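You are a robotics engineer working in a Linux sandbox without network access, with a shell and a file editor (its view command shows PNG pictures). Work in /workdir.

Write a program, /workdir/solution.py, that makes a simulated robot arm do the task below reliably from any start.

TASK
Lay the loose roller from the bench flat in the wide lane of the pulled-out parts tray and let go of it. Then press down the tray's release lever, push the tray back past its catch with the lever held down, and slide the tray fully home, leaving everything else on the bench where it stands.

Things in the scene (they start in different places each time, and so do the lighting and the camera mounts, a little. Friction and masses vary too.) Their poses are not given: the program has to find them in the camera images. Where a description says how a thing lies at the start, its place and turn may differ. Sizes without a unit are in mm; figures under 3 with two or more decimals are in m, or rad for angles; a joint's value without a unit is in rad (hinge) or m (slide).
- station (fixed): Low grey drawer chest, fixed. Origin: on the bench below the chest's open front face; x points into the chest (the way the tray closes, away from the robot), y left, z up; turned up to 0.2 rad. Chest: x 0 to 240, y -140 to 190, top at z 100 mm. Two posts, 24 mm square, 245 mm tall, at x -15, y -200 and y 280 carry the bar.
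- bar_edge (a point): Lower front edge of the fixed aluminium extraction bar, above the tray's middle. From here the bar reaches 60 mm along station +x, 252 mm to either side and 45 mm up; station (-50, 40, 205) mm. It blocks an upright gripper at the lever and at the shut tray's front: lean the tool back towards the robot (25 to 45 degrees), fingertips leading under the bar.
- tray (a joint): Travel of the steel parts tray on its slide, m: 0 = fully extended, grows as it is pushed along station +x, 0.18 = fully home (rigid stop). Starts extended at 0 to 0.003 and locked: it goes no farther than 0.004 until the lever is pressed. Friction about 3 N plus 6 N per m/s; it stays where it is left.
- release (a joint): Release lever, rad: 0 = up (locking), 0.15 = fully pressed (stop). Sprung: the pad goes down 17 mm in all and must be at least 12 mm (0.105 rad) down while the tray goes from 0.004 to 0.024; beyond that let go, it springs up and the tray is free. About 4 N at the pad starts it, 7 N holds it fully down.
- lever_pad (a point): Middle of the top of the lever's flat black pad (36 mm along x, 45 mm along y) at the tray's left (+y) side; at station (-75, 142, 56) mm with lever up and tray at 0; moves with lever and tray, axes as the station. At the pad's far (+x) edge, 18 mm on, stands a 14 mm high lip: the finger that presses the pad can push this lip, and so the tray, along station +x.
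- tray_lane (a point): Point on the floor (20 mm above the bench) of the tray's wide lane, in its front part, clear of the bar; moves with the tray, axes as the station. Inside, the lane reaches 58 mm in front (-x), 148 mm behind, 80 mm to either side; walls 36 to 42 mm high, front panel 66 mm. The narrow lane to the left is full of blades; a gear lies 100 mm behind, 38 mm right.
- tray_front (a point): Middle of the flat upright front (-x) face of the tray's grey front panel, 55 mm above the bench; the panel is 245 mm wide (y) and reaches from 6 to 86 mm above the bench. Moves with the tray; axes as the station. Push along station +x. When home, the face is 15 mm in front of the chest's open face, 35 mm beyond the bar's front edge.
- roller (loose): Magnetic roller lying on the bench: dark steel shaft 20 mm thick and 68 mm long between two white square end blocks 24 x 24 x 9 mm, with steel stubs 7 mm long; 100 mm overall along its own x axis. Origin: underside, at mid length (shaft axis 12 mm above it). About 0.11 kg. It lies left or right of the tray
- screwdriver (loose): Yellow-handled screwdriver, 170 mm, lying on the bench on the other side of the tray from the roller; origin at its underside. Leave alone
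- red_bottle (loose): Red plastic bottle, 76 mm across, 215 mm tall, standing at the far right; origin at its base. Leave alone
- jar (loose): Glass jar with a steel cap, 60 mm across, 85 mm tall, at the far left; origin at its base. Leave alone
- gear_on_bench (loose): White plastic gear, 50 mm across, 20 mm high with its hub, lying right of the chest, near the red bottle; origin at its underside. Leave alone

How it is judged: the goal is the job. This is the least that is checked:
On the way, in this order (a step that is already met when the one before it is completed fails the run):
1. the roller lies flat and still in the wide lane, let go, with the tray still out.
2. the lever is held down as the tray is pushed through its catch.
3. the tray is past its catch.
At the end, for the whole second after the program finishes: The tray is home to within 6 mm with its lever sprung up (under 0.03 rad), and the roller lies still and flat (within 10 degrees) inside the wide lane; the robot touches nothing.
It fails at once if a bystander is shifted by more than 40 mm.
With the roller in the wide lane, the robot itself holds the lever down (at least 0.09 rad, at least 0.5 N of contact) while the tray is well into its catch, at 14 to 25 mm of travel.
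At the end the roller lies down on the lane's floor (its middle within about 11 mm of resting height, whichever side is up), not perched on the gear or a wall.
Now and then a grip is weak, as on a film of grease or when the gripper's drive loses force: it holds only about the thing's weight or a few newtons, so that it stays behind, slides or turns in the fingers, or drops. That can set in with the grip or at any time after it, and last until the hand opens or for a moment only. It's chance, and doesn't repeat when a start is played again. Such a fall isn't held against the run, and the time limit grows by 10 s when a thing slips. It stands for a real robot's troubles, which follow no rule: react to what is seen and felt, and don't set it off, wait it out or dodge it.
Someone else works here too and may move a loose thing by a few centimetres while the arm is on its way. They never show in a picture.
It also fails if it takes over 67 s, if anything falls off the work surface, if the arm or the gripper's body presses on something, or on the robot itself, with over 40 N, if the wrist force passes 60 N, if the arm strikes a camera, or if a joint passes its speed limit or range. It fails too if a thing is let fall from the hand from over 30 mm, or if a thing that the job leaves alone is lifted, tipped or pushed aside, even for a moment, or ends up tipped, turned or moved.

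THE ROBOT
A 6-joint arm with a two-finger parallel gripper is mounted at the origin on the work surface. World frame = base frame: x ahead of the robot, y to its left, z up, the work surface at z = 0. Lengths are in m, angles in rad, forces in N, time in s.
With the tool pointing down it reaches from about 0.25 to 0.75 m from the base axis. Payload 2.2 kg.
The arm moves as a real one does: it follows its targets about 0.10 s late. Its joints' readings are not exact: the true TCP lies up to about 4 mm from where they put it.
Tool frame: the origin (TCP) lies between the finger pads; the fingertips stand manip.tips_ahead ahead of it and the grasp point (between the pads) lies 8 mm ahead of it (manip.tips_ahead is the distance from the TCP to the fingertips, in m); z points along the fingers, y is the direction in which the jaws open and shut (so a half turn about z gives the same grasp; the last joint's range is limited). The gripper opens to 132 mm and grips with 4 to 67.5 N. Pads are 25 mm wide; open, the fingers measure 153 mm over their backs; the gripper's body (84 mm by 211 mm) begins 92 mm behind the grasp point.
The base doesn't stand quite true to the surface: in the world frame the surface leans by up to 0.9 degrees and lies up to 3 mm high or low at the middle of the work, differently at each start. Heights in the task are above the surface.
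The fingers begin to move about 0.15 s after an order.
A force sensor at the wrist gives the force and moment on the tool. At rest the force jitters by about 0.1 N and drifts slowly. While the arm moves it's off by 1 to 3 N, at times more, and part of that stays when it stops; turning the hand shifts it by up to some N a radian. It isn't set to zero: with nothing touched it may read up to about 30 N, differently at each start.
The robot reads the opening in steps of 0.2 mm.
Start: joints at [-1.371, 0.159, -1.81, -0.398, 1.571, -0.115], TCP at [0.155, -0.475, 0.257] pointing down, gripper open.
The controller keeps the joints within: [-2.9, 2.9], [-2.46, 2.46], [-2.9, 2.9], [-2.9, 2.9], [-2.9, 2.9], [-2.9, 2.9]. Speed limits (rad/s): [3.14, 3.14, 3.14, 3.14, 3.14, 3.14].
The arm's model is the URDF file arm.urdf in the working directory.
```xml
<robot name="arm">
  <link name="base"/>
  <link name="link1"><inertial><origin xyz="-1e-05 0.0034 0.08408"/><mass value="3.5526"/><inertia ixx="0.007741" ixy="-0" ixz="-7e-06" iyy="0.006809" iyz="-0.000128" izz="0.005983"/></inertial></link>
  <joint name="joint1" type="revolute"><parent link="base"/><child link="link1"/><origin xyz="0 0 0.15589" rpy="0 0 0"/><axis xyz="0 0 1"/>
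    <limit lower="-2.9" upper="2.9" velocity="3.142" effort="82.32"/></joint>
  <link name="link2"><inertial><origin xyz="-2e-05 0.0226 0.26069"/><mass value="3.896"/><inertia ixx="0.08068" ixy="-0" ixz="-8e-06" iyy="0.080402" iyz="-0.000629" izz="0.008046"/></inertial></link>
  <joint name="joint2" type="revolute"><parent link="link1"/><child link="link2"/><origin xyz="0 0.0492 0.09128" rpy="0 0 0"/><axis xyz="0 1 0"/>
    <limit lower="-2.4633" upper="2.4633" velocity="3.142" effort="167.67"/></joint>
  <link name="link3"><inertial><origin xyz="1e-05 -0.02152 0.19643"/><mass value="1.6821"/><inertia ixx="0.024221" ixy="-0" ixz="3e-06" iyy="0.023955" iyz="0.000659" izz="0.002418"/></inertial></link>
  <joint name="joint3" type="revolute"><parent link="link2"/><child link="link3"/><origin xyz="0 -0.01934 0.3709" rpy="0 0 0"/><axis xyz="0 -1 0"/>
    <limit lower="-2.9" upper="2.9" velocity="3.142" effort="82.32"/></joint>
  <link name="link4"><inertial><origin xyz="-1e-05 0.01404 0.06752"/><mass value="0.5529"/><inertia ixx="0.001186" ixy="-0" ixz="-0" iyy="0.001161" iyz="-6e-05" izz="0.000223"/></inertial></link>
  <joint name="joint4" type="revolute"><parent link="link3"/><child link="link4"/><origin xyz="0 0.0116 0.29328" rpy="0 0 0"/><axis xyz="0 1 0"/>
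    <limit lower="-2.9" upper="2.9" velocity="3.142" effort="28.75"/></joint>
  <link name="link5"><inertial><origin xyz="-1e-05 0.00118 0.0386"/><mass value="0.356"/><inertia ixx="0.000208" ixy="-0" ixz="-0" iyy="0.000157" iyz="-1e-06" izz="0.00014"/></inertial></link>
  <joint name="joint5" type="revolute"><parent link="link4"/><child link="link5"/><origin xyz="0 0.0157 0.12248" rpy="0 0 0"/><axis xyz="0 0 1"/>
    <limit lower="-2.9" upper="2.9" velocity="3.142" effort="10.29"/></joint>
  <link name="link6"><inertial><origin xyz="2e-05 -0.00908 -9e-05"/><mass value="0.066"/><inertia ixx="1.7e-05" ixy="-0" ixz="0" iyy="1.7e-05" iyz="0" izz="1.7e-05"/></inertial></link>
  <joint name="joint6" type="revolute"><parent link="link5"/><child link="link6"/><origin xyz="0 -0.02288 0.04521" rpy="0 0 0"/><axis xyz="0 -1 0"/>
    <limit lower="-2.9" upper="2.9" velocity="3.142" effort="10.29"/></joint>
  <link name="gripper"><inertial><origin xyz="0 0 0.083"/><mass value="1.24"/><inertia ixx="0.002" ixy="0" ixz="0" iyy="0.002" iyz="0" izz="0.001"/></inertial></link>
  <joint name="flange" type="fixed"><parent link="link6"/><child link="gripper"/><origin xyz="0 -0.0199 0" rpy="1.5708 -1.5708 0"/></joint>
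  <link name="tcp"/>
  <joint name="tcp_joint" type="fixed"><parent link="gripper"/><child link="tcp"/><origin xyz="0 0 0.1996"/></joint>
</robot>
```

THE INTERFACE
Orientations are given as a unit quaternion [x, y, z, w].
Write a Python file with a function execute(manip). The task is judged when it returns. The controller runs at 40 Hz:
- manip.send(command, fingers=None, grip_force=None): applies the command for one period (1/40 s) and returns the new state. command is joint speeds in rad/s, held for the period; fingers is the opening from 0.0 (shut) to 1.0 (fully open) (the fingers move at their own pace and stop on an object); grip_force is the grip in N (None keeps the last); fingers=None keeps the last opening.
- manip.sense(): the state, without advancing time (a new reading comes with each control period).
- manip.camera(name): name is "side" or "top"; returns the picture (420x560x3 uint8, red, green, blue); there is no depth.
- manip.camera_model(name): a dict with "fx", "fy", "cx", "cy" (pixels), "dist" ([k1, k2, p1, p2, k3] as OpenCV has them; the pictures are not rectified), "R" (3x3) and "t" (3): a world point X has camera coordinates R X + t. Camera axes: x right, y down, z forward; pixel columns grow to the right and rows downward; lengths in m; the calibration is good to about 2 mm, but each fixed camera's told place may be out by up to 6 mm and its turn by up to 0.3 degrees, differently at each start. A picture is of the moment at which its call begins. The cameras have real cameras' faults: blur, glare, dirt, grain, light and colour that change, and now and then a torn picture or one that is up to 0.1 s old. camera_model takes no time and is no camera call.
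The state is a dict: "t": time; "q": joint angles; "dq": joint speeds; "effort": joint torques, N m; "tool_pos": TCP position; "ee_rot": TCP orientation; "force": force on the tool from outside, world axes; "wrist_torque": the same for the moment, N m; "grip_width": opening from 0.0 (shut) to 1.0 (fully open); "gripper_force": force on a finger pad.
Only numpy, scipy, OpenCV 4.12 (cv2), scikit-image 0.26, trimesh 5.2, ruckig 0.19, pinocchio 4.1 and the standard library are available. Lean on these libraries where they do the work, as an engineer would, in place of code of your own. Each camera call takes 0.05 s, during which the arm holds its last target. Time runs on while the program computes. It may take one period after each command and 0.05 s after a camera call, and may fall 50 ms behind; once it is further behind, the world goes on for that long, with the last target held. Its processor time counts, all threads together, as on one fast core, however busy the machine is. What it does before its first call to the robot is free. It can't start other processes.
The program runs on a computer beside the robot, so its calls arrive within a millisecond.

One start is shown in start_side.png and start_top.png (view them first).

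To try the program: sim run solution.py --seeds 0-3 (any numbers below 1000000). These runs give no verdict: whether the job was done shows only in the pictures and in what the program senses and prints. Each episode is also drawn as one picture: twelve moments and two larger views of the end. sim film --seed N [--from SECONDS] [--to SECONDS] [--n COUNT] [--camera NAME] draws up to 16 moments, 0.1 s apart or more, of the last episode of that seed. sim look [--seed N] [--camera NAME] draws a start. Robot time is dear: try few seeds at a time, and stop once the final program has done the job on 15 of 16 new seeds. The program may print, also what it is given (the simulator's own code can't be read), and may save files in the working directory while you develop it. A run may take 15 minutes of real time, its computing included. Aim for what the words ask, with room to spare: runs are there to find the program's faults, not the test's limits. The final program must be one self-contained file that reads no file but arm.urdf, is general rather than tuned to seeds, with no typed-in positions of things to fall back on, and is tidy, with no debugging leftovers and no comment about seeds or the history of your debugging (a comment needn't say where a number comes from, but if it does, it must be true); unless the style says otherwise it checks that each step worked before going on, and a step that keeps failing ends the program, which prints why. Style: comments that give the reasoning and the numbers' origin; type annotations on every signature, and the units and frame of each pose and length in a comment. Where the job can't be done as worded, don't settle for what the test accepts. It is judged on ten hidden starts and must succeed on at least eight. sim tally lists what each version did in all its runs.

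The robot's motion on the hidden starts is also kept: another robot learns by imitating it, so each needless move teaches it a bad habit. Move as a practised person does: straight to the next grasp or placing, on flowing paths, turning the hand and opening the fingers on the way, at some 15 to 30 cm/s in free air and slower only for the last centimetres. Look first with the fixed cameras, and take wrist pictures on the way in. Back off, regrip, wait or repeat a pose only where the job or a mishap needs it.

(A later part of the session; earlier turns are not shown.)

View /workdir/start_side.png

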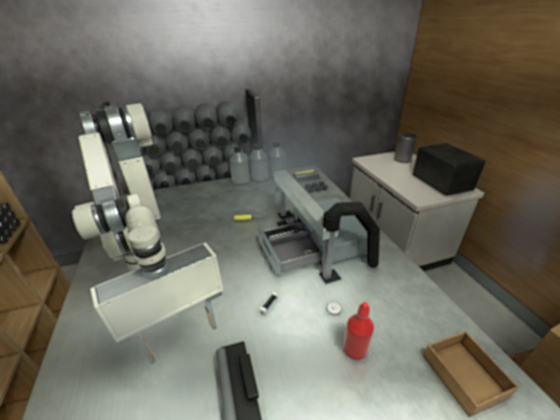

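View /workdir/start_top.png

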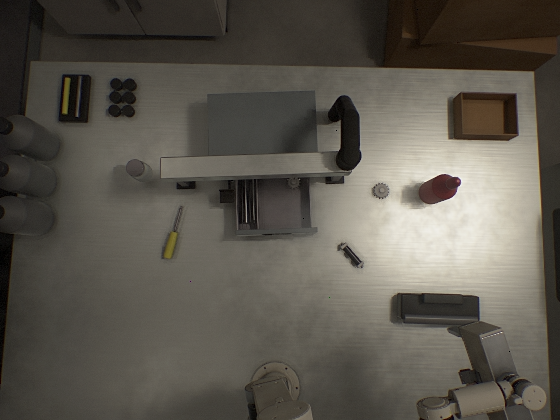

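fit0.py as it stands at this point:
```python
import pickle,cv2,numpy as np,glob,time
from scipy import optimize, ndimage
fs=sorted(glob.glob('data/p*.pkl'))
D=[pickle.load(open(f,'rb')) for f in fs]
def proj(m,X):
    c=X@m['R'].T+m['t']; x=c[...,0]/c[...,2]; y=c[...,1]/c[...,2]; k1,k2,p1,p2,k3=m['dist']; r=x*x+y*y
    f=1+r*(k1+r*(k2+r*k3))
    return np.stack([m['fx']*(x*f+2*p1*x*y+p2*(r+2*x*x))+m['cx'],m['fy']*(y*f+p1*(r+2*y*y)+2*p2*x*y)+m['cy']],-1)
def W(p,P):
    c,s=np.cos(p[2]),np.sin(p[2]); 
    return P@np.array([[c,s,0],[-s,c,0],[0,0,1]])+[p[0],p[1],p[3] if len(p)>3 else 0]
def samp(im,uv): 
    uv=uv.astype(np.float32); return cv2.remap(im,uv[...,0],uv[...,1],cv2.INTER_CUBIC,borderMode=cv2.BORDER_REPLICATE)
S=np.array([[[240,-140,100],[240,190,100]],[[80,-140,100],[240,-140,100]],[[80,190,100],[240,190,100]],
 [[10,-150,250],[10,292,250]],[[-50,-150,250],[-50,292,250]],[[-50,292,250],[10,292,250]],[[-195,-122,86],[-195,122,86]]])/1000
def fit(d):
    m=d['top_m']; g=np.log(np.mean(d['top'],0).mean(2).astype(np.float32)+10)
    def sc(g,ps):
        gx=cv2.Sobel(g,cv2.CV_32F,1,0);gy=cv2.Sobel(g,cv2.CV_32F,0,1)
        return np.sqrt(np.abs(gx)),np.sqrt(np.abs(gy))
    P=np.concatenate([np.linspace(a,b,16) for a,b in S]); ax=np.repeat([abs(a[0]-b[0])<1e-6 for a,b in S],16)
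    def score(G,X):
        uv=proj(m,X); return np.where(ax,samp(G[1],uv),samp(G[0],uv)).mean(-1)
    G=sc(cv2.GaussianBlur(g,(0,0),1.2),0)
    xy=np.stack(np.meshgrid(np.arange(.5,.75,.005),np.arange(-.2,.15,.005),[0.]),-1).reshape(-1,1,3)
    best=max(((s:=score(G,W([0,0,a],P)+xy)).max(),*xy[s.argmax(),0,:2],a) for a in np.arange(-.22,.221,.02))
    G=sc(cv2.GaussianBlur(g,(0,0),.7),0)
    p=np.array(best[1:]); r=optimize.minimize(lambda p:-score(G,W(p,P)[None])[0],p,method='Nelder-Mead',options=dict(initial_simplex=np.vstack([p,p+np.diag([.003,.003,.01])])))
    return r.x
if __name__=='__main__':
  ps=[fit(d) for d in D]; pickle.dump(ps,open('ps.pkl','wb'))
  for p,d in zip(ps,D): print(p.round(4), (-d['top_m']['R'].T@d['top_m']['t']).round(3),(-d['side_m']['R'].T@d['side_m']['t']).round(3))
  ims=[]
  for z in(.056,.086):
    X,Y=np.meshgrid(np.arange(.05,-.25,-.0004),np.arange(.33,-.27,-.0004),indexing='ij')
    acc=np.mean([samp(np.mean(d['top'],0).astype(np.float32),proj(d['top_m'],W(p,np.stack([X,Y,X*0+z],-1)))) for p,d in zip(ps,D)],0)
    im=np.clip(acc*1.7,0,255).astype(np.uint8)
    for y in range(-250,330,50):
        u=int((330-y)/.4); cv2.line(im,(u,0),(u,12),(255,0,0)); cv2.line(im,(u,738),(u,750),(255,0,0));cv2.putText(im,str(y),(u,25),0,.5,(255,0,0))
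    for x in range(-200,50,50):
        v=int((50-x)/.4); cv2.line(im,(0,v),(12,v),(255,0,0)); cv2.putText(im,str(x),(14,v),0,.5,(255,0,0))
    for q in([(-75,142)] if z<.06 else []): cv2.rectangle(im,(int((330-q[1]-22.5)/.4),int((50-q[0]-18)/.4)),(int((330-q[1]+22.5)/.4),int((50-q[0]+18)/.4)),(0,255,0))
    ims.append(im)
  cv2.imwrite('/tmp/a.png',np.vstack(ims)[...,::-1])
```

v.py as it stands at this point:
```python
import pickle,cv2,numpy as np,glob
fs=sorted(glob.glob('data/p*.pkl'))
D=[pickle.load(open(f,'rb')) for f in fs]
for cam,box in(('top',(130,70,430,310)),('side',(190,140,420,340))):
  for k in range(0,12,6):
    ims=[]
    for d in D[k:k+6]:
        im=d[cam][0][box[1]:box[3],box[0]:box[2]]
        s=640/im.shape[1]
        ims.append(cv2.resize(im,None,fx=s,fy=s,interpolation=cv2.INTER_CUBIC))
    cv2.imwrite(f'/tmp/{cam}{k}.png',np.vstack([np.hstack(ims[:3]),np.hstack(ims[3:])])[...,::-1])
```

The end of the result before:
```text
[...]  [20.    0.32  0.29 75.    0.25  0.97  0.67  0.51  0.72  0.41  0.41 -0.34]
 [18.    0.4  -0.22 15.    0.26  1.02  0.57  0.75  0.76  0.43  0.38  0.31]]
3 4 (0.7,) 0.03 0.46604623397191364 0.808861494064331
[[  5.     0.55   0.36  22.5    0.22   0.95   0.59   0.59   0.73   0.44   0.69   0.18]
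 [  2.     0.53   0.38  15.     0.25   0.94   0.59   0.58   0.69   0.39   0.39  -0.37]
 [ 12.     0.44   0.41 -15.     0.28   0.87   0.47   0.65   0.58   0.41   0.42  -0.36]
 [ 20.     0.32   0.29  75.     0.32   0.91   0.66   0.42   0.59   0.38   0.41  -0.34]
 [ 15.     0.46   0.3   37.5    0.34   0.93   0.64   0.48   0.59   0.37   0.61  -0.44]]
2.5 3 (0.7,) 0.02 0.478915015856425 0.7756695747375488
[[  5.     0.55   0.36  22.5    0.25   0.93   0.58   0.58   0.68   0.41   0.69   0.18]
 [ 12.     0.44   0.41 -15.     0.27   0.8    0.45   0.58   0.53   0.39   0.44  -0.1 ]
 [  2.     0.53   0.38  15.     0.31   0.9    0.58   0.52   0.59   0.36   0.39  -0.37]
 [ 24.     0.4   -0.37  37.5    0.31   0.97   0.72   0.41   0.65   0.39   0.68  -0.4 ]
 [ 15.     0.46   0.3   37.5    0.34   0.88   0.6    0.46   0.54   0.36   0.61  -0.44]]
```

```bash
cd /workdir; cat > solution.py <<'E'
"""Lay the roller in the parts tray, unlatch the tray and slide it home.

The fixed cameras place things to about a centimetre. That is enough sideways;
every height and every end stop is found by touch with the wrist force sensor.

Units are m, rad, N and s throughout. Frames:
  world    the robot's base frame.
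  station  origin on the bench below the chest's open face, x into the chest, z up.
A "planar pose" is (x, y, yaw) in the world frame.
A "hand pose" is (x, y, z, yaw, lean) in the world frame: the point midway between the
fingertips, the heading (the jaws open across it), and the lean of the tool from upright,
fingertips leading along the heading.
"""
from collections import deque
from dataclasses import dataclass
from itertools import product
from typing import Any, Callable, Optional

import cv2
import numpy as np
import pinocchio as pin
from scipy.optimize import minimize
from scipy.spatial.transform import Rotation

Array = np.ndarray
cv2.setNumThreads(1)  # All threads' time is charged, so more of them gain nothing.

# ---- Station (m, station frame, tray out). From the task text, except where marked
# ---- "measured": read off top pictures rectified into this frame.
PAD = np.array([-0.075, 0.142, 0.056])
PAD_STROKE = 0.017
FRONT_HOME_X = -0.015
FRONT_OUT_X = FRONT_HOME_X - 0.18
PANEL_Y = (-0.130, 0.115)                      # measured
LANE_X, LANE_Y = (-0.178, 0.028), (-0.112, 0.048)  # sizes as given, place measured
LANE_FLOOR = 0.020
LANE_GEAR, GEAR_RADIUS = np.array([-0.020, -0.070]), 0.025

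# Straight edges that the top camera sees, as pairs of end points.
EDGES = np.array([
    [[0.240, -0.140, 0.100], [0.240, 0.190, 0.100]],     # chest top: back
    [[0.080, -0.140, 0.100], [0.240, -0.140, 0.100]],    # chest top: right
    [[0.080, 0.190, 0.100], [0.240, 0.190, 0.100]],      # chest top: left
    [[0.010, -0.140, 0.250], [0.010, 0.292, 0.250]],     # bar top: back
    [[-0.050, -0.140, 0.250], [-0.050, 0.292, 0.250]],   # bar top: front
    [[-0.050, 0.292, 0.250], [0.010, 0.292, 0.250]],     # bar top: left end
    [[-0.180, -0.130, 0.086], [-0.180, 0.115, 0.086]],   # front panel top: back (measured)
    [[-0.195, -0.130, 0.086], [-0.195, 0.115, 0.086]],   # front panel top: front
])

# What the gripper's body has to clear, as (low corner, high corner).
BOXES = np.array([
    [[-0.050, -0.212, 0.205], [0.010, 0.292, 0.250]],    # bar
    [[-0.027, -0.212, 0.000], [-0.003, -0.188, 0.245]],  # right post
    [[-0.027, 0.268, 0.000], [-0.003, 0.292, 0.245]],    # left post
    [[-0.055, -0.240, 0.250], [0.200, -0.145, 0.360]],   # hose on the bar (rough, from pictures)
    [[0.000, -0.140, 0.000], [0.240, 0.190, 0.100]],     # chest
    [[-0.195, -0.130, 0.000], [-0.180, 0.115, 0.086]],   # front panel
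    [[-0.180, -0.115, 0.000], [0.000, 0.165, 0.070]],    # tray walls and lever
])
BOTTLE_RADIUS, BOTTLE_HEIGHT = 0.038, 0.215

# ---- Roller (m)
SHAFT_THICKNESS, SHAFT_HALF = 0.020, 0.034
BLOCK_SIZE, BLOCK_END, ROLLER_HALF = 0.024, 0.043, 0.050

# ---- Robot
DT = 1 / 40
MAX_OPENING = 0.132
PAD_HALF_WIDTH = 0.0125
JOINT_RANGE = np.array([2.9, 2.46, 2.9, 2.9, 2.9, 2.9]) - 0.03
JOINT_SPEED = 2.4                     # rad/s, three quarters of the limit
FAST, NEAR, CREEP = 0.28, 0.16, 0.025  # m/s: free air, close to things, feeling for contact
TURN_RATE = 1.2                       # rad/s, of heading and lean
TOUCH_FORCE = 5.0                     # N, above the sensor's 1 to 3 N error in motion
CRASH_FORCE = 25.0                    # N, well under the 40 and 60 N limits
GRIP_FORCE = 35.0                     # N, some 30 times the roller's weight

ATTEMPTS = 4


class TaskError(Exception):
    """A step cannot be done; the message says why."""


def to_world(frame: Array, points: Array) -> Array:
    """Carry points (..., 3), m, from the frame at planar pose `frame` into the world."""
    turn = Rotation.from_euler("z", frame[2]).as_matrix()
    return np.asarray(points) @ turn.T + [frame[0], frame[1], 0.0]


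def to_frame(frame: Array, points: Array) -> Array:
    """Carry world points (..., 3), m, into the frame at planar pose `frame`."""
    turn = Rotation.from_euler("z", frame[2]).as_matrix()
    return (np.asarray(points) - [frame[0], frame[1], 0.0]) @ turn


def hand_pose(frame: Array, x: float, y: float, z: float, lean: float) -> Array:
    """Hand pose heading along x of planar pose `frame`, tips at (x, y, z), m, in that frame."""
    return np.array([*to_world(frame, [x, y, z]), frame[2], lean])


def tool_rotation(pose: Array) -> Array:
    """World rotation matrix of the tool frame at a hand pose."""
    return Rotation.from_euler("ZYX", [pose[3], -pose[4], np.pi]).as_matrix()


def raised(pose: Array, height: float) -> Array:
    """The hand pose moved up by `height`, m."""
    return pose + [0.0, 0.0, height, 0.0, 0.0]


# ======================================================================== vision

CELL = 0.0025  # m per cell of a rectified picture: about one pixel of the top camera
ROLLER_YAWS = np.radians(np.arange(-90.0, 90.0, 7.5))
TEMPLATE_CELLS = 47


@dataclass
class View:
    """A picture with its camera model."""
    name: str
    image: Array
    model: dict

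    def project(self, points: Array) -> Array:
        """Pixel (column, row) of world points (..., 3), m.

        Written out because cv2.projectPoints also builds Jacobians, too slow for dense grids.
        """
        m = self.model
        cam = points @ np.asarray(m["R"]).T + m["t"]
        x, y = cam[..., 0] / cam[..., 2], cam[..., 1] / cam[..., 2]
        k1, k2, p1, p2, k3 = m["dist"]
        r2 = x * x + y * y
        radial = 1 + r2 * (k1 + r2 * (k2 + r2 * k3))
        u = m["fx"] * (x * radial + 2 * p1 * x * y + p2 * (r2 + 2 * x * x)) + m["cx"]
        v = m["fy"] * (y * radial + p1 * (r2 + 2 * y * y) + 2 * p2 * x * y) + m["cy"]
        return np.stack([u, v], axis=-1).astype(np.float32)

    def sample(self, points: Array, image: Optional[Array] = None) -> Array:
        """Values of the picture (or of `image`, derived from it) at world points (n, m, 3), m."""
        return cv2.remap(self.image if image is None else image, self.project(points), None,
                         cv2.INTER_CUBIC, borderMode=cv2.BORDER_REPLICATE)


def steady_view(manip: Any, name: str) -> View:
    """Median of three pictures of a still scene, which drops a torn one and calms the grain."""
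    a, b, c = (manip.camera(name) for _ in range(3))
    median = np.maximum(np.minimum(a, b), np.minimum(np.maximum(a, b), c))
    return View(name, median, manip.camera_model(name))


def level_grid(low: Array, high: Array, z: float, cell: float = CELL) -> Array:
    """World points (rows along x, columns along y, 3), m, between two (x, y) corners at height z."""
    x, y = np.meshgrid(np.arange(low[0], high[0], cell), np.arange(low[1], high[1], cell),
                       indexing="ij")
    return np.stack([x, y, np.full_like(x, z)], axis=-1)


def log_brightness(image: Array) -> Array:
    """Log of the brightest channel: contrast then doesn't depend on the light, nor is yellow dark."""
    return np.log(np.maximum.reduce([image[..., c] for c in range(3)]).astype(np.float32) + 15)


def find_station(top: View) -> Optional[Array]:
    """Planar pose of the station, by fitting its edges to the top picture's gradients."""
    points = np.concatenate([np.linspace(a, b, 12) for a, b in EDGES])
    crosswise = np.repeat(EDGES[:, 0, 0] == EDGES[:, 1, 0], 12)
    grey = log_brightness(top.image)

    def scorer(blur: float) -> Callable[[Array], Array]:
        # The station is within 0.2 rad of the picture's axes, so each edge shows in one
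        # gradient. The root keeps one strong stray edge from outvoting several faint true ones.
        smooth = cv2.GaussianBlur(grey, (0, 0), blur)
        slopes = np.sqrt(np.abs(np.dstack([cv2.Sobel(smooth, -1, 1, 0), cv2.Sobel(smooth, -1, 0, 1)])))

        def score(placed: Array) -> Array:
            found = top.sample(placed, slopes)
            return np.where(crosswise, found[..., 1], found[..., 0]).mean(axis=-1)
        return score

    # Search every place from which the tray would be within reach in front of the robot.
    coarse, fine = scorer(1.3), scorer(0.7)
    shifts = level_grid(np.array([0.50, -0.26]), np.array([0.78, 0.22]), 0.0, 0.007).reshape(-1, 1, 3)
    yaws = np.linspace(-0.21, 0.21, 15)
    scores = np.array([coarse(to_world(np.array([0, 0, yaw]), points) + shifts) for yaw in yaws])
    fits = []
    for k in np.argsort(scores.max(axis=1))[-3:]:
        start = np.array([*shifts[scores[k].argmax(), 0, :2], yaws[k]])
        simplex = np.vstack([start, start + np.diag([0.003, 0.003, 0.012])])
        fits.append(minimize(lambda pose: -fine(to_world(pose, points)[None])[0], start,
                             method="Nelder-Mead", options={"initial_simplex": simplex, "xatol": 3e-4}))
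    best = min(fits, key=lambda fit: fit.fun)
    return best.x if -best.fun > 1.5 * np.median(scores) else None


def find_bottle(top: View) -> Optional[Array]:
    """World (x, y), m, of the red bottle: the reddest patch right of the robot, at half its height."""
    grid = level_grid(np.array([0.3, -0.65]), np.array([0.8, 0.0]), BOTTLE_HEIGHT / 2, 0.005)
    red, green, blue = np.moveaxis(top.sample(grid).astype(np.float32), -1, 0)
    redness = (red - green - np.abs(green - blue)) / (red + 20)  # brown and yellow score low
    redness = cv2.GaussianBlur(redness - np.median(redness), (0, 0), 5)
    if redness.max() < 0.06:
        return None
    return grid[redness > 0.6 * redness.max(), :2].mean(axis=0)


def fine_detail(image: Array) -> Array:
    """The picture without its shading: only detail about the size of the roller's parts stays."""
    return image - cv2.GaussianBlur(image, (0, 0), 2.7)


def roller_template(yaw: float, camera: str) -> list[tuple[Array, Array]]:
    """(pattern, window) for each half of a roller at world `yaw`, as rectified from `camera`."""
    ticks = (np.arange(4 * TEMPLATE_CELLS) - 2 * TEMPLATE_CELLS + 0.5) * CELL / 4
    x, y = np.meshgrid(ticks, ticks, indexing="ij")
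    along = x * np.cos(yaw) + y * np.sin(yaw)
    reach, across = np.abs(along), np.abs(y * np.cos(yaw) - x * np.sin(yaw))

    def shrink(picture: Array) -> Array:
        return cv2.resize(picture.astype(np.float32), (TEMPLATE_CELLS,) * 2, interpolation=cv2.INTER_AREA)

    shaft = (reach < SHAFT_HALF) & (across < SHAFT_THICKNESS / 2)
    blocks = (reach >= SHAFT_HALF) & (reach < BLOCK_END) & (across < BLOCK_SIZE / 2)
    stubs = (reach >= BLOCK_END) & (reach < ROLLER_HALF) & (across < 0.004)
    # The side camera is blurred and looks obliquely along y, which smears things that way.
    blur_y, blur_x, width = (0.6, 0.6, 0.020) if camera == "top" else (2.6, 1.4, 0.036)
    pattern = shrink(0.7 * blocks - 1.0 * shaft - 0.5 * stubs)
    pattern = fine_detail(cv2.GaussianBlur(pattern, (0, 0), blur_y, sigmaY=blur_x))
    halves = []
    for half in (along > 0, along < 0):
        window = shrink((reach < ROLLER_HALF + 0.004) & (across < width) & half)
        window /= window.sum()
        halves.append((pattern * window / np.sqrt((pattern ** 2 * window).sum()), window))
    return halves


TEMPLATES = {camera: [roller_template(yaw, camera) for yaw in ROLLER_YAWS] for camera in ("top", "side")}


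def roller_scores(view: View, grid: Array) -> Array:
    """Normalised correlation with the roller, (yaw, row, column), on a level grid (world, m).

    The worse half counts, so both end blocks must show. The opening wipes out the
    thin highlight along the shaft.
    """
    detail = fine_detail(cv2.morphologyEx(log_brightness(view.sample(grid)), cv2.MORPH_OPEN,
                                          np.ones((3, 3), np.uint8)))
    energy = detail ** 2 + 0.02 ** 2  # the floor keeps bare bench from matching
    return np.array([np.minimum(*(cv2.filter2D(detail, -1, pattern) / np.sqrt(cv2.filter2D(energy, -1, window))
                                  for pattern, window in halves)) for halves in TEMPLATES[view.name]])


def find_roller(views: list[View], low: Array, high: Array, floor: float,
                allowed: Callable[[Array], Array]) -> tuple[Array, float]:
    """Planar pose (yaw modulo pi) of the best match for the roller, and its score.

    `views` is the top view and, optionally, the side view as a second opinion. The search
    covers the world (x, y) box `low`..`high`, m, where `allowed(world points)` holds, for a
    roller lying at height `floor`, m.
    """
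    margin = TEMPLATE_CELLS // 2 * CELL
    grid = level_grid(low - margin, high + margin, floor + 0.016)
    scores = roller_scores(views[0], grid)
    for side in views[1:]:
        # The cameras may disagree by a centimetre, so the side view only votes for a neighbourhood.
        votes = np.array([cv2.dilate(s, np.ones((11, 9), np.uint8)) for s in roller_scores(side, grid)])
        scores = (scores + 0.6 * votes) / 1.6
    inside = allowed(grid) & np.all((grid[..., :2] >= low) & (grid[..., :2] <= high), axis=-1)
    k, row, column = np.unravel_index(np.where(inside, scores, -1).argmax(), scores.shape)
    # A parabola through the neighbouring yaws gives the angle between the steps.
    peaks = scores[:, row - 1:row + 2, column - 1:column + 2].max(axis=(1, 2))
    before, at, after = peaks.take([k - 1, k, k + 1], mode="wrap")
    between = np.clip((after - before) / max(2 * (2 * at - before - after), 1e-6), -0.5, 0.5)
    yaw = ROLLER_YAWS[k] + between * (ROLLER_YAWS[1] - ROLLER_YAWS[0])
    return np.array([*grid[row, column, :2], yaw]), float(scores[k, row, column])


# ======================================================================== motion

class Arm:
    """Drives the hand along straight legs whose corners and speed changes are smoothed.

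    Legs are queued as one hand pose per period. The target is a Hann-weighted mean of the
    last 0.35 s of them, so legs flow into each other and can be added or dropped on the move.
    """
    SMOOTHING = np.hanning(16)[1:-1] / np.hanning(16).sum()

    def __init__(self, manip: Any, model: pin.Model) -> None:
        self.manip, self.model, self.data = manip, model, model.createData()
        self.tcp = model.getFrameId("tcp")
        self.state = manip.sense()
        self.q = np.array(self.state["q"])          # rad: the joint target sent so far
        self.ahead: deque[Array] = deque()
        self.behind = deque([self.pose] * len(self.SMOOTHING), maxlen=len(self.SMOOTHING))
        self.opening, self.grip_force = MAX_OPENING, GRIP_FORCE   # m, N
        self.forces = deque([np.array(self.state["force"])], maxlen=2)
        self.zero = self.forces[0].copy()           # N, world: the reading with nothing touched

    @property
    def pose(self) -> Array:
        """Measured hand pose."""
        turn = Rotation.from_quat(self.state["ee_rot"])
        yaw, pitch, _ = turn.as_euler("ZYX")
        return np.array([*(self.state["tool_pos"] + turn.apply([0, 0, self.manip.tips_ahead])), yaw, -pitch])

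    @property
    def goal(self) -> Array:
        """Hand pose at the end of the queued legs."""
        return (self.ahead or self.behind)[-1].copy()

    @property
    def width(self) -> float:
        """Measured opening of the jaws, m."""
        return self.state["grip_width"] * MAX_OPENING

    @property
    def force(self) -> Array:
        """Contact force on the tool, N, world frame."""
        return np.mean(self.forces, axis=0) - self.zero

    def solve(self, pose: Array) -> Array:
        """Joint angles for a hand pose, by Newton steps from the present target."""
        turn = tool_rotation(pose)
        wanted = pin.SE3(turn, pose[:3] - turn[:, 2] * self.manip.tips_ahead)
        q = self.q.copy()
        for _ in range(3):
            pin.framesForwardKinematics(self.model, self.data, q)
            error = pin.log6(self.data.oMf[self.tcp].actInv(wanted)).vector
            jacobian = pin.computeFrameJacobian(self.model, self.data, q, self.tcp)
            q += np.linalg.solve(jacobian.T @ jacobian + 1e-6 * np.eye(6), jacobian.T @ error)
        if np.any(np.abs(q) > JOINT_RANGE):
            raise TaskError(f"the hand cannot reach {np.round(pose, 3)} within the joints' range")
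        return q

    def add(self, pose: Array, speed: float) -> None:
        """Queue a straight leg to a hand pose at `speed`, m/s (slower if the turn needs it)."""
        start = self.goal
        duration = max(np.linalg.norm(pose[:3] - start[:3]) / speed,
                       np.abs(pose[3:] - start[3:]).max() / TURN_RATE)
        self.ahead.extend(np.linspace(start, pose, max(round(duration / DT), 1) + 1)[1:])

    def step(self, periods: int = 1, follow_zero: bool = True) -> None:
        """Send one command, which advances `periods` periods along the path."""
        for _ in range(periods):
            self.behind.append(self.ahead.popleft() if self.ahead else self.behind[-1])
        speeds = (self.solve(self.SMOOTHING @ np.array(self.behind)) - self.q) / DT
        speeds /= max(np.abs(speeds).max() / JOINT_SPEED, 1.0)
        self.q += speeds * DT
        self.state = self.manip.send(speeds, self.opening / MAX_OPENING, self.grip_force)
        self.forces.append(np.array(self.state["force"]))
        if follow_zero:  # The sensor's offset wanders in motion; track it over about 0.2 s.
            self.zero += 0.12 * self.force

    def run(self, until: Callable[[], bool] = lambda: False, settle: bool = False) -> bool:
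        """Play the queued legs through free air; True if `until` came true first.

        The hand is still moving on return, ready for the next leg, unless `settle` is set.
        """
        if settle:
            self.ahead.extend([self.goal] * (len(self.SMOOTHING) + 3))
        while self.ahead:
            self.step()
            if np.linalg.norm(self.force) > CRASH_FORCE:
                self.halt()
                raise TaskError(f"the hand ran into something at {np.round(self.pose[:3], 3)}")
            if until():
                self.ahead.clear()
                return True
        return False

    def feel(self, pose: Array, speed: float, limit: float) -> bool:
        """Move towards a hand pose until the force against the motion passes `limit`, N.

        True if it did. The sensor is zeroed while the speed of the leg before dies away.
        """
        direction = pose[:3] - self.goal[:3]
        direction /= np.linalg.norm(direction)
        self.add(pose, speed)
        self.ahead.extend([pose] * len(self.SMOOTHING))
        for count in range(len(self.ahead)):
            self.step(follow_zero=count < len(self.SMOOTHING))
            if -self.force @ direction > limit or np.linalg.norm(self.force) > CRASH_FORCE:
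                self.halt()
                return True
        return False

    def halt(self) -> None:
        """Drop the path and pull the target back to where the hand is, as it runs 0.1 s ahead."""
        self.ahead.clear()
        self.behind.extend([self.pose] * len(self.SMOOTHING))

    def glance(self, name: str) -> View:
        """Take a picture on the move.

        The target stands still for the call's two periods. A double step on either side
        makes up for them, and the arm's own lag evens that out.
        """
        self.step(2)
        return View(name, self.manip.camera(name), self.manip.camera_model(name))

    def set_jaws(self, opening: float) -> None:
        """Order an opening, m, and wait until the fingers have got there or stopped on something."""
        self.opening = opening
        widths = deque([self.width], maxlen=4)
        for count in range(int(2.0 / DT)):
            self.step()
            widths.append(self.width)
            stalled = count * DT > 0.3 and np.ptp(widths) < 0.0005  # they start 0.15 s late
            if stalled or abs(self.width - opening) < 0.002:
                return


def body_points() -> Array:
    """Points (n, 3), m, over the gripper's body and the wrist, from the fingertips in tool axes."""
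    # The body is 84 by 211 mm and begins 103 mm behind the tips; its depth and the
    # wrist's girth are generous estimates from the pictures.
    box = [(x, y, z) for x, y, z in product(np.linspace(-0.042, 0.042, 5), np.linspace(-0.1055, 0.1055, 11),
                                            np.linspace(-0.103, -0.193, 4))
           if abs(x) > 0.04 or abs(y) > 0.1 or z > -0.11]
    wrist = [(0.045 * np.cos(a), 0.045 * np.sin(a), z)
             for a, z in product(np.linspace(0, 2 * np.pi, 8, endpoint=False), (-0.22, -0.26, -0.30))]
    return np.array(box + wrist)


BODY = body_points()


# ======================================================================== the job

@dataclass
class Transfer:
    """Hand poses for moving the roller, in order."""
    lookout: Array   # behind and above the roller, which the top camera still sees whole
    hover: Array     # open fingers just above the roller
    grasp: Array     # fingertips on the surface either side of the shaft
    lifted: Array    # high enough to cross the tray
    over_lane: Array
    place: Array     # roller on the lane's floor


class Job:
    """The steps of the task and what has been learnt about the scene."""
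    CARRY_Z = 0.115                 # m: the roller passes 25 mm over the front panel
    PLACE = (-0.105, -0.020)        # m, station: roller 23 mm from the panel, and beside the gear
    APPROACH_OPENING = 0.070        # m: 23 mm to spare on each side of the end blocks
    FEEL_FROM = 0.014               # m above a surface: more than the error of its height
    LEVER_LEAN = np.radians(38)     # leaves the body about 25 mm from the bar after the catch
    SEEN = 0.42                     # least score of a real roller

    def __init__(self, manip: Any) -> None:
        model = pin.buildModelFromUrdf("arm.urdf")
        self.manip = manip
        self.arm = Arm(manip, model)
        self.station = np.zeros(3)              # planar pose
        self.bottle: Optional[Array] = None     # world (x, y), m

    # ---- looking

    def survey(self) -> Array:
        """Find the station and the bottle; return the roller's planar pose."""
        for _ in range(ATTEMPTS):
            views = [steady_view(self.manip, name) for name in ("top", "side")]
            station = find_station(views[0])
            if station is None:
                continue
            self.station, self.bottle = station, find_bottle(views[0])
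            roller, score = find_roller(views, np.array([0.28, -0.54]), np.array([0.64, 0.54]), 0.0,
                                        lambda points: ~self.over_tray(points) & self.off_chest(points))
            print("survey", station, self.bottle, roller, score)
            if score > self.SEEN:
                return roller
        raise TaskError("the cameras don't show the station and the roller")

    def over_tray(self, points: Array) -> Array:
        """Which world points (..., 3), m, lie over the pulled-out tray or its lever."""
        x, y, _ = np.moveaxis(to_frame(self.station, points), -1, 0)
        return (x > FRONT_OUT_X) & (y > PANEL_Y[0]) & (y < np.where(x > -0.1, 0.17, PANEL_Y[1]))

    def off_chest(self, points: Array) -> Array:
        """Which world points (..., 3), m, are clear of the chest and of the posts' dark feet."""
        x, y, _ = np.moveaxis(to_frame(self.station, points), -1, 0)
        return (x < -0.055) | (y < -0.25) | (y > 0.33)

    def floor_at(self, place: Array) -> float:
        """Height, m, of the lowest surface that a roller at world (x, y), m, can lie on."""
        return LANE_FLOOR if self.over_tray(np.array([place[0], place[1], 0.0])) else 0.0

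    def roller_near(self, views: list[View], place: Array, radius: float) -> Optional[Array]:
        """Planar pose of the roller if it shows within `radius` of world (x, y) `place`, m."""
        roller, score = find_roller(views, place[:2] - radius, place[:2] + radius,
                                    self.floor_at(place), self.off_chest)
        print("near", round(self.arm.state["t"], 2), len(views), roller, score)
        return roller if score > self.SEEN else None

    def search(self, place: Array) -> Array:
        """Draw the hand back out of the cameras' way and find a roller lost near world `place`, m."""
        arm = self.arm
        arm.opening = self.APPROACH_OPENING
        for distance in (0.10, 0.18):
            x, y, _ = to_frame(self.station, [place[0], place[1], 0.0])
            aside = hand_pose(self.station, max(x - distance, FRONT_OUT_X - distance), y, 0.15, np.radians(15))
            if arm.goal[2] < self.CARRY_Z - 0.02:
                arm.add(raised(arm.goal, 0.05), NEAR)
            arm.add(aside, FAST)
            arm.run(settle=True)
            roller = self.roller_near([steady_view(self.manip, n) for n in ("top", "side")], place, 0.16)
            if roller is not None:
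                return roller
        raise TaskError("the roller is out of sight")

    def lies_in_lane(self, roller: Array) -> bool:
        """Whether a roller at this planar pose is between the lane's walls and off the gear."""
        axis = to_frame(self.station, to_world(roller, np.outer(np.linspace(-1, 1, 9), [BLOCK_END, 0, 0])))
        x, y = axis[:, 0], axis[:, 1]
        return bool(x.min() > LANE_X[0] and LANE_Y[0] < y.min() and y.max() < LANE_Y[1]
                    and np.linalg.norm(axis[:, :2] - LANE_GEAR, axis=1).min() > GEAR_RADIUS)

    # ---- planning

    def clearance(self, path: list[Array]) -> float:
        """Least distance, m, from the gripper's body to station and bottle along these hand poses."""
        poses = np.concatenate([np.linspace(a, b, 5, endpoint=False) for a, b in zip(path, path[1:])] + [path[-1:]])
        points = np.concatenate([BODY @ tool_rotation(pose).T + pose[:3] for pose in poses])
        local = to_frame(self.station, points)
        gaps = [np.linalg.norm(local - np.clip(local, low, high), axis=1).min() for low, high in BOXES]
        if self.bottle is not None:
            sideways = np.linalg.norm(points[:, :2] - self.bottle, axis=1) - BOTTLE_RADIUS
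            gaps.append(np.hypot(sideways.clip(0), (points[:, 2] - BOTTLE_HEIGHT).clip(0)).min())
        return float(min(gaps))

    def plan_transfer(self, roller: Array) -> Transfer:
        """The plainest way to move a roller at this planar pose that keeps the body clear.

        The hand leans along the roller, which keeps the roller level and the body off the
        bar. At 15 degrees the body also passes above the jar and the front panel.
        """
        turn = (roller[2] - self.station[2] + np.pi / 2) % np.pi - np.pi / 2
        turns = [turn] + ([turn - np.copysign(np.pi, turn)] if abs(turn) > 1.2 else [])
        floor = self.floor_at(roller)
        options = []
        for lean, turn, pull_back in product(np.radians([15, 5, 25]), turns, (0.0, 0.04, 0.08, 0.13)):
            frame = np.array([roller[0], roller[1], self.station[2] + turn])
            back = np.append(to_world(np.array([0, 0, self.station[2]]), [-1.0, 0.0, 0.0]), [0.0, 0.0])
            tips = PAD_HALF_WIDTH * np.sin(lean)  # m: their middle, when the low corner touches
            grasp = hand_pose(frame, 0.0, 0.0, floor + tips, lean)
            above = hand_pose(frame, 0.0, 0.0, self.CARRY_Z, lean)
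            plan = Transfer(lookout=above + back * max(pull_back, 0.08), hover=raised(grasp, 0.040),
                            grasp=grasp, lifted=above + back * pull_back,
                            over_lane=hand_pose(self.station, *self.PLACE, self.CARRY_Z, lean),
                            place=hand_pose(self.station, *self.PLACE, LANE_FLOOR + tips, lean))
            gap = min(self.clearance([plan.lookout, plan.hover, plan.grasp]),
                      self.clearance([plan.hover, plan.lifted, plan.over_lane]))
            if gap > 0.020:
                return plan
            options.append((round(gap, 3), plan))
        gap, plan = max(options, key=lambda option: option[0])
        print("tight", gap)
        if gap < 0.004:
            raise TaskError("there is no room for the gripper at the roller")
        return plan

    # ---- the roller

    def holding(self) -> bool:
        """Whether the shut jaws are held apart by the roller."""
        return self.arm.width > 0.6 * SHAFT_THICKNESS

    def pick(self, roller: Array) -> Optional[Transfer]:
        """Grip the roller last seen at this planar pose; return the plan, or None after a miss."""
        arm = self.arm
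        plan = self.plan_transfer(roller)
        arm.opening = self.APPROACH_OPENING
        arm.add(plan.lookout, FAST)
        arm.add(plan.hover, NEAR)
        # Someone may move the roller meanwhile, so look again just before the hand hides it.
        arm.run(until=lambda: False)
        seen = self.roller_near([arm.glance("top")], roller, 0.06)
        arm.step(2)
        if seen is not None and np.linalg.norm(seen[:2] - roller[:2]) > 0.005:
            plan = self.plan_transfer(seen)
            arm.add(plan.hover, NEAR)
        arm.add(raised(plan.grasp, self.FEEL_FROM), NEAR / 2)
        arm.run()
        touched = arm.feel(raised(plan.grasp, -self.FEEL_FROM), CREEP, TOUCH_FORCE)
        print("touch", touched, arm.pose - plan.grasp)
        arm.add(raised(arm.goal, 0.0015), CREEP)  # so that the tips don't scrape as they shut
        arm.set_jaws(0.0)
        print("width", arm.width, arm.state["gripper_force"])
        # Anything but the shaft's thickness means a miss, or a grip on an end block, far off centre.
        if abs(arm.width - SHAFT_THICKNESS) < 0.0025:
            return plan
        arm.set_jaws(self.APPROACH_OPENING)
        return None

    def carry_and_place(self, plan: Transfer) -> bool:
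        """Take the gripped roller to the lane and let go; False if it was lost on the way."""
        arm = self.arm
        arm.add(plan.hover, NEAR)
        arm.add(plan.lifted, FAST)
        arm.add(plan.over_lane, FAST)
        arm.add(raised(plan.place, self.FEEL_FROM + 0.004), NEAR)
        if arm.run(until=lambda: not self.holding()):
            return False
        touched = arm.feel(raised(plan.place, -self.FEEL_FROM), CREEP, TOUCH_FORCE)
        print("place", touched, arm.pose - plan.place, arm.width)
        arm.set_jaws(0.040)
        arm.add(raised(arm.goal, 0.02), NEAR)
        return True

    def stow_roller(self, roller: Array) -> None:
        """Get the roller from this planar pose into the lane; ends on the way to the lever."""
        arm = self.arm
        for _ in range(ATTEMPTS):
            plan = self.pick(roller)
            if plan is not None and self.carry_and_place(plan):
                self.go_to_lever(plan.place)
                seen = self.roller_near([arm.glance("top")], plan.place, 0.04)
                arm.step(2)
                if seen is not None and self.lies_in_lane(seen):
                    return
                roller = self.search(plan.place)
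            else:
                print("The roller is not in the hand; looking for it.")
                roller = self.search(arm.pose)
            if self.lies_in_lane(roller):
                self.go_to_lever(arm.goal)
                return
        raise TaskError(f"the roller is not in the lane after {ATTEMPTS} attempts")

    # ---- the tray

    def lever_pose(self, forward: float, height: float) -> Array:
        """Hand pose with the tips' low corner `forward` of and `height` above the raised pad, m.

        It keeps 4 mm outboard of the pad's middle, away from the tray's wall.
        """
        lean = self.LEVER_LEAN
        corner = PAD_HALF_WIDTH * np.array([np.cos(lean), 0.0, np.sin(lean)])
        return hand_pose(self.station, *(PAD + corner + [forward - 0.004, 0.004, height]), lean)

    def go_to_lever(self, start: Array) -> None:
        """Rise from a hand pose and cross the tray's walls to above the pad, shutting the fingers."""
        arm = self.arm
        arm.add(raised(start, max(0.095 - start[2], 0.0)), NEAR)
        arm.run()
        arm.opening = 0.0
        arm.add(self.lever_pose(-0.01, 0.045), FAST)
        arm.add(self.lever_pose(0.0, self.FEEL_FROM + 0.004), NEAR / 2)
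        arm.run()

    def unlatch(self) -> bool:
        """Press the lever and push the tray through its catch; True if both felt right."""
        arm = self.arm
        # 12 N is the 7 N of the spring plus the sensor's error: only the lever's stop gives it.
        stopped = arm.feel(self.lever_pose(0.0, -PAD_STROKE - self.FEEL_FROM), 0.03, 12.0)
        depth = self.lever_pose(0.0, 0.0)[2] - arm.pose[2]
        print("lever", stopped, depth)
        if not stopped or depth < PAD_STROKE / 3:
            return False
        # The catch ends at 24 mm; the rest allows for the finger sliding up to the lip first.
        start = arm.goal
        forward = self.lever_pose(1.0, 0.0) - self.lever_pose(0.0, 0.0)
        arm.add(start + 0.048 * forward, 0.06)
        arm.ahead.extend([arm.goal] * 8)
        while arm.ahead:
            arm.step(follow_zero=False)
            if -arm.force @ forward[:3] > 20.0:
                arm.halt()
                return False
            # Give way vertically, so that the press stays between 10 and 16 N.
            give = 0.00005 * (arm.force[2] - np.clip(arm.force[2], 10.0, 16.0))
            arm.ahead = deque(raised(pose, give) for pose in arm.ahead)
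            arm.behind = deque((raised(pose, give) for pose in arm.behind), arm.behind.maxlen)
        return True

    def push_home(self) -> bool:
        """Go round to the tray's front and push it shut; False if it stops short."""
        arm = self.arm
        middle, height = np.mean(PANEL_Y) + 0.03, 0.048
        # Nearly upright at first, as a leaning wrist would crowd the robot's base.
        first, last = np.radians(22), np.radians(40)
        arm.add(arm.goal + [*(-0.05 * tool_rotation(arm.goal)[:, 2]), 0, 0], NEAR)
        arm.add(hand_pose(self.station, -0.11, 0.125, 0.118, np.radians(32)), FAST)
        arm.add(hand_pose(self.station, FRONT_OUT_X - 0.008, 0.05, 0.118, first), FAST)
        arm.add(hand_pose(self.station, FRONT_OUT_X - 0.008, middle, height, first), NEAR)
        arm.run()
        home = FRONT_HOME_X - PAD_HALF_WIDTH * np.cos(last)
        arm.add(hand_pose(self.station, -0.15, middle, height, first), 0.08)
        arm.add(hand_pose(self.station, home - 0.02, middle, height, last), 0.14)
        while arm.ahead:
            arm.step(follow_zero=False)
            if np.linalg.norm(arm.force) > 20:
                arm.halt()
                return False
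        stopped = arm.feel(hand_pose(self.station, home + 0.025, middle, height, last), CREEP, 9.0)
        short = home - to_frame(self.station, arm.pose[:3])[0]
        print("home", stopped, short)
        return stopped and short < 0.018

    def back_off(self) -> None:
        """Withdraw the fingers 50 mm along their own line, which keeps the body off the bar."""
        arm = self.arm
        arm.add(arm.goal + [*(-0.05 * tool_rotation(arm.goal)[:, 2]), 0, 0], NEAR)
        arm.run(settle=True)

    def close_tray(self) -> None:
        """From above the pad, unlatch the tray and slide it home."""
        for _ in range(ATTEMPTS - 1):
            done = self.unlatch() and self.push_home()
            self.back_off()
            if done:
                return
            self.go_to_lever(self.arm.goal)
        raise TaskError("the tray won't go home")


def execute(manip: Any) -> None:
    """Do the task; if a step keeps failing, stop and say why."""
    job = Job(manip)
    try:
        job.stow_roller(job.survey())
        job.close_tray()
    except TaskError as error:
        print(f"Stopped: {error}.")
    else:
        print("The roller is in the lane and the tray is home.")
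E
cat > mkdev.sh <<'E'
cat solution.py - > dev.py <<'F'

_execute = execute
def execute(manip):
    import pickle, os
    class Wrap:
        tips_ahead = manip.tips_ahead
        log=[]; pics=[]
        def sense(s): return manip.sense()
        def camera_model(s,n): return manip.camera_model(n)
        def camera(s,n):
            im=manip.camera(n); s.pics.append((s.log[-1]['t'] if s.log else 0,n,im)); return im
        def send(s,c,f=None,g=None):
            st=manip.send(c,f,g); s.log.append(dict(st,cmd=np.array(c),f=f)); return st
    w=Wrap(); np.set_printoptions(precision=4,suppress=True)
    try: _execute(w)
    finally:
        os.makedirs('logs',exist_ok=True); n=len(os.listdir('logs')); print('log',n)
        for c in('top','side'): w.camera(c)
        pickle.dump(dict(log=w.log,pics=w.pics,m={c:manip.camera_model(c) for c in('top','side')}),open(f'logs/{n}.pkl','wb'))
F
E
cat > off.py <<'E'
import pickle,glob,time,numpy as np,solution as S
np.set_printoptions(precision=3,suppress=True,linewidth=160)
ps=pickle.load(open('ps.pkl','rb'))
for i,f in enumerate(sorted(glob.glob('data/p*.pkl'))):
    d=pickle.load(open(f,'rb'))
    class M:
        tips_ahead=.019;k=0
        def sense(s):return d['s']
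        def camera(s,n): s.k+=1; return d[n][s.k%3]
        def camera_model(s,n):return d[n+'_m']
    j=S.Job(M()); t=time.process_time(); r=j.survey(); t1=time.process_time(); p=j.plan_transfer(r); t2=time.process_time()
    print('   ',i,'dst',(j.station-ps[i])*1000,'t %.2f %.3f'%(t1-t,t2-t1),'lean %.0f'%np.degrees(p.grasp[4]),'pull %.2f'%np.linalg.norm((p.lifted-p.grasp)[:2]),'gap %.3f'%j.clearance([p.lookout,p.hover,p.grasp,p.hover,p.lifted,p.over_lane,p.place]))
E
OMP_NUM_THREADS=1 python3 off.py; python3 -c "import matplotlib"
```

```text
survey [ 0.642 -0.06  -0.176] [ 0.641 -0.486] [0.443 0.31  0.785] 0.6082552075386047
    0 dst [-1.567 -3.808 20.255] t 1.49 0.002 lean 15 pull 0.00 gap 0.027
survey [ 0.664 -0.004  0.177] [ 0.608 -0.405] [ 0.505 -0.285  0.022] 0.6232776641845703
    1 dst [ 0.291 -0.115  0.308] t 1.26 0.002 lean 15 pull 0.00 gap 0.026
survey [ 0.623 -0.042  0.032] [ 0.622 -0.497] [0.53  0.382 0.284] 0.47684386372566223
    2 dst [-0.281  0.201 -1.826] t 1.28 0.003 lean 15 pull 0.04 gap 0.027
survey [ 0.646  0.098 -0.092] [ 0.612 -0.439] [ 0.475 -0.248  0.138] 0.7248378396034241
    3 dst [ 0.26  -0.278  2.87 ] t 1.26 0.002 lean 15 pull 0.00 gap 0.027
survey [ 0.685 -0.036 -0.171] [ 0.598 -0.456] [ 0.5   -0.238  0.153] 0.7576532363891602
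    4 dst [ 3.457 -0.737  0.524] t 1.28 0.002 lean 15 pull 0.00 gap 0.022
survey [ 0.578 -0.23  -0.139] [ 0.635 -0.493] [0.553 0.365 0.37 ] 0.5840962529182434
    5 dst [-64.667 -54.351  41.989] t 1.33 0.003 lean 15 pull 0.04 gap 0.027
survey [ 0.66  -0.141 -0.048] [ 0.563 -0.446] [ 0.385 -0.268 -0.561] 0.7895801067352295
    6 dst [ 0.713 -0.423  7.806] t 1.62 0.002 lean 15 pull 0.00 gap 0.027
survey [0.633 0.042 0.132] [ 0.607 -0.495] [ 0.505 -0.233 -0.146] 0.8315995335578918
tight 0.017
    7 dst [ 0.631 -0.183  0.777] t 1.34 0.018 lean 5 pull 0.00 gap 0.017
survey [ 0.636 -0.048 -0.106] [ 0.582 -0.485] [ 0.455 -0.26   0.155] 0.8098435401916504
    8 dst [ 0.447 -0.202  0.383] t 1.33 0.002 lean 15 pull 0.00 gap 0.022
survey [ 0.597 -0.141  0.106] [ 0.667 -0.475] [ 0.533  0.26  -0.4  ] 0.5805554389953613
    9 dst [ 0.852  0.103 -5.112] t 1.77 0.011 lean 15 pull 0.13 gap 0.027
survey [ 0.643  0.001 -0.131] [ 0.642 -0.463] [ 0.39   0.262 -0.161] 0.6584441661834717
    10 dst [  3.184   5.463 -25.324] t 2.04 0.003 lean 15 pull 0.00 gap 0.027
survey [ 0.603 -0.123 -0.168] [ 0.602 -0.476] [0.42  0.422 0.793] 0.7174502015113831
    11 dst [ 0.144 -0.197  1.909] t 1.89 0.003 lean 15 pull 0.00 gap 0.027
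survey [ 0.644  0.047 -0.105] [ 0.677 -0.485] [ 0.435  0.415 -0.243] 0.4648953378200531
    12 dst [ 1.316 -0.333  4.106] t 1.45 0.002 lean 15 pull 0.00 gap 0.027
survey [ 0.686 -0.051 -0.144] [ 0.563 -0.409] [0.523 0.317 0.069] 0.5901615023612976
    13 dst [-0.363  0.157 -1.765] t 1.35 0.002 lean 15 pull 0.00 gap 0.027
survey [0.608 0.097 0.156] [ 0.607 -0.492] [0.383 0.262 0.264] 0.6777993440628052
    14 dst [-0.289 -0.022 -1.149] t 1.29 0.002 lean 15 pull 0.00 gap 0.022
survey [ 0.649  0.079 -0.158] [ 0.593 -0.45 ] [0.46  0.302 0.628] 0.5999558568000793
tight 0.014
    15 dst [ 0.487  0.184 -0.275] t 1.30 0.018 lean 5 pull 0.00 gap 0.014
survey [ 0.638 -0.118 -0.052] [ 0.586 -0.491] [ 0.37   0.455 -0.348] 0.5963748097419739
    16 dst [ 1.814 -0.04  -5.571] t 1.35 0.002 lean 15 pull 0.00 gap 0.027
survey [ 0.644 -0.122 -0.058] [ 0.58  -0.504] [0.345 0.4   0.095] 0.5851888656616211
    17 dst [0.05  0.082 0.024] t 1.34 0.002 lean 15 pull 0.00 gap 0.027
survey [ 0.672 -0.054 -0.153] [ 0.632 -0.417] [ 0.4   -0.218  0.214] 0.5804213285446167
    18 dst [ 0.274  0.525 -3.104] t 1.40 0.002 lean 15 pull 0.00 gap 0.027
survey [ 0.629 -0.017 -0.169] [ 0.618 -0.461] [ 0.478 -0.29   0.814] 0.7514292001724243
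    19 dst [ 1.95  -0.455 -7.583] t 1.41 0.006 lean 15 pull 0.08 gap 0.027
survey [ 0.654  0.111 -0.151] [ 0.591 -0.504] [0.323 0.29  1.299] 0.5781979560852051
    20 dst [-0.121 -0.082 -1.771] t 2.10 0.003 lean 15 pull 0.00 gap 0.027
survey [ 0.678 -0.117  0.01 ] [ 0.615 -0.502] [ 0.46  -0.395  0.132] 0.8043704628944397
    21 dst [ 0.694 -0.163  3.985] t 1.95 0.003 lean 15 pull 0.00 gap 0.027
survey [ 0.593 -0.113  0.052] [ 0.629 -0.497] [0.473 0.212 0.306] 0.6702328324317932
    22 dst [ 1.252  0.332 -3.861] t 1.92 0.006 lean 15 pull 0.04 gap 0.027
survey [ 0.674 -0.031 -0.162] [ 0.644 -0.469] [ 0.498 -0.428 -0.107] 0.7600235342979431
    23 dst [ 0.671 -0.015  0.363] t 1.86 0.003 lean 15 pull 0.00 gap 0.027
survey [ 0.62  -0.107  0.012] [ 0.594 -0.445] [ 0.4   -0.365  0.603] 0.6294011473655701
    24 dst [ 5.078 -0.124 -2.773] t 1.97 0.003 lean 15 pull 0.00 gap 0.027
survey [ 0.6   -0.135 -0.044] [ 0.646 -0.491] [0.343 0.355 0.44 ] 0.6547443270683289
    25 dst [0.961 0.053 1.066] t 2.03 0.002 lean 15 pull 0.00 gap 0.027
survey [ 0.606 -0.029  0.079] [ 0.627 -0.416] [0.39  0.235 0.588] 0.6142665147781372
    26 dst [ 0.835 -0.099  3.026] t 2.05 0.003 lean 15 pull 0.00 gap 0.027
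survey [ 0.644 -0.029 -0.184] [ 0.615 -0.483] [0.435 0.29  0.846] 0.7185096740722656
    27 dst [-0.231  0.129  0.549] t 2.11 0.003 lean 15 pull 0.00 gap 0.027
survey [ 0.662  0.016 -0.073] [ 0.572 -0.505] [ 0.373 -0.22   0.807] 0.6666677594184875
    28 dst [-0.255  0.236 -2.116] t 2.00 0.002 lean 15 pull 0.00 gap 0.027
survey [ 0.617  0.004 -0.098] [ 0.635 -0.491] [ 0.475 -0.38   1.192] 0.6921830773353577
    29 dst [ 1.561 -0.107  1.001] t 2.16 0.008 lean 15 pull 0.08 gap 0.027
Traceback (most recent call last):
  File "<string>", line 1, in <module>
    import matplotlib
ModuleNotFoundError: No module named 'matplotlib'
```

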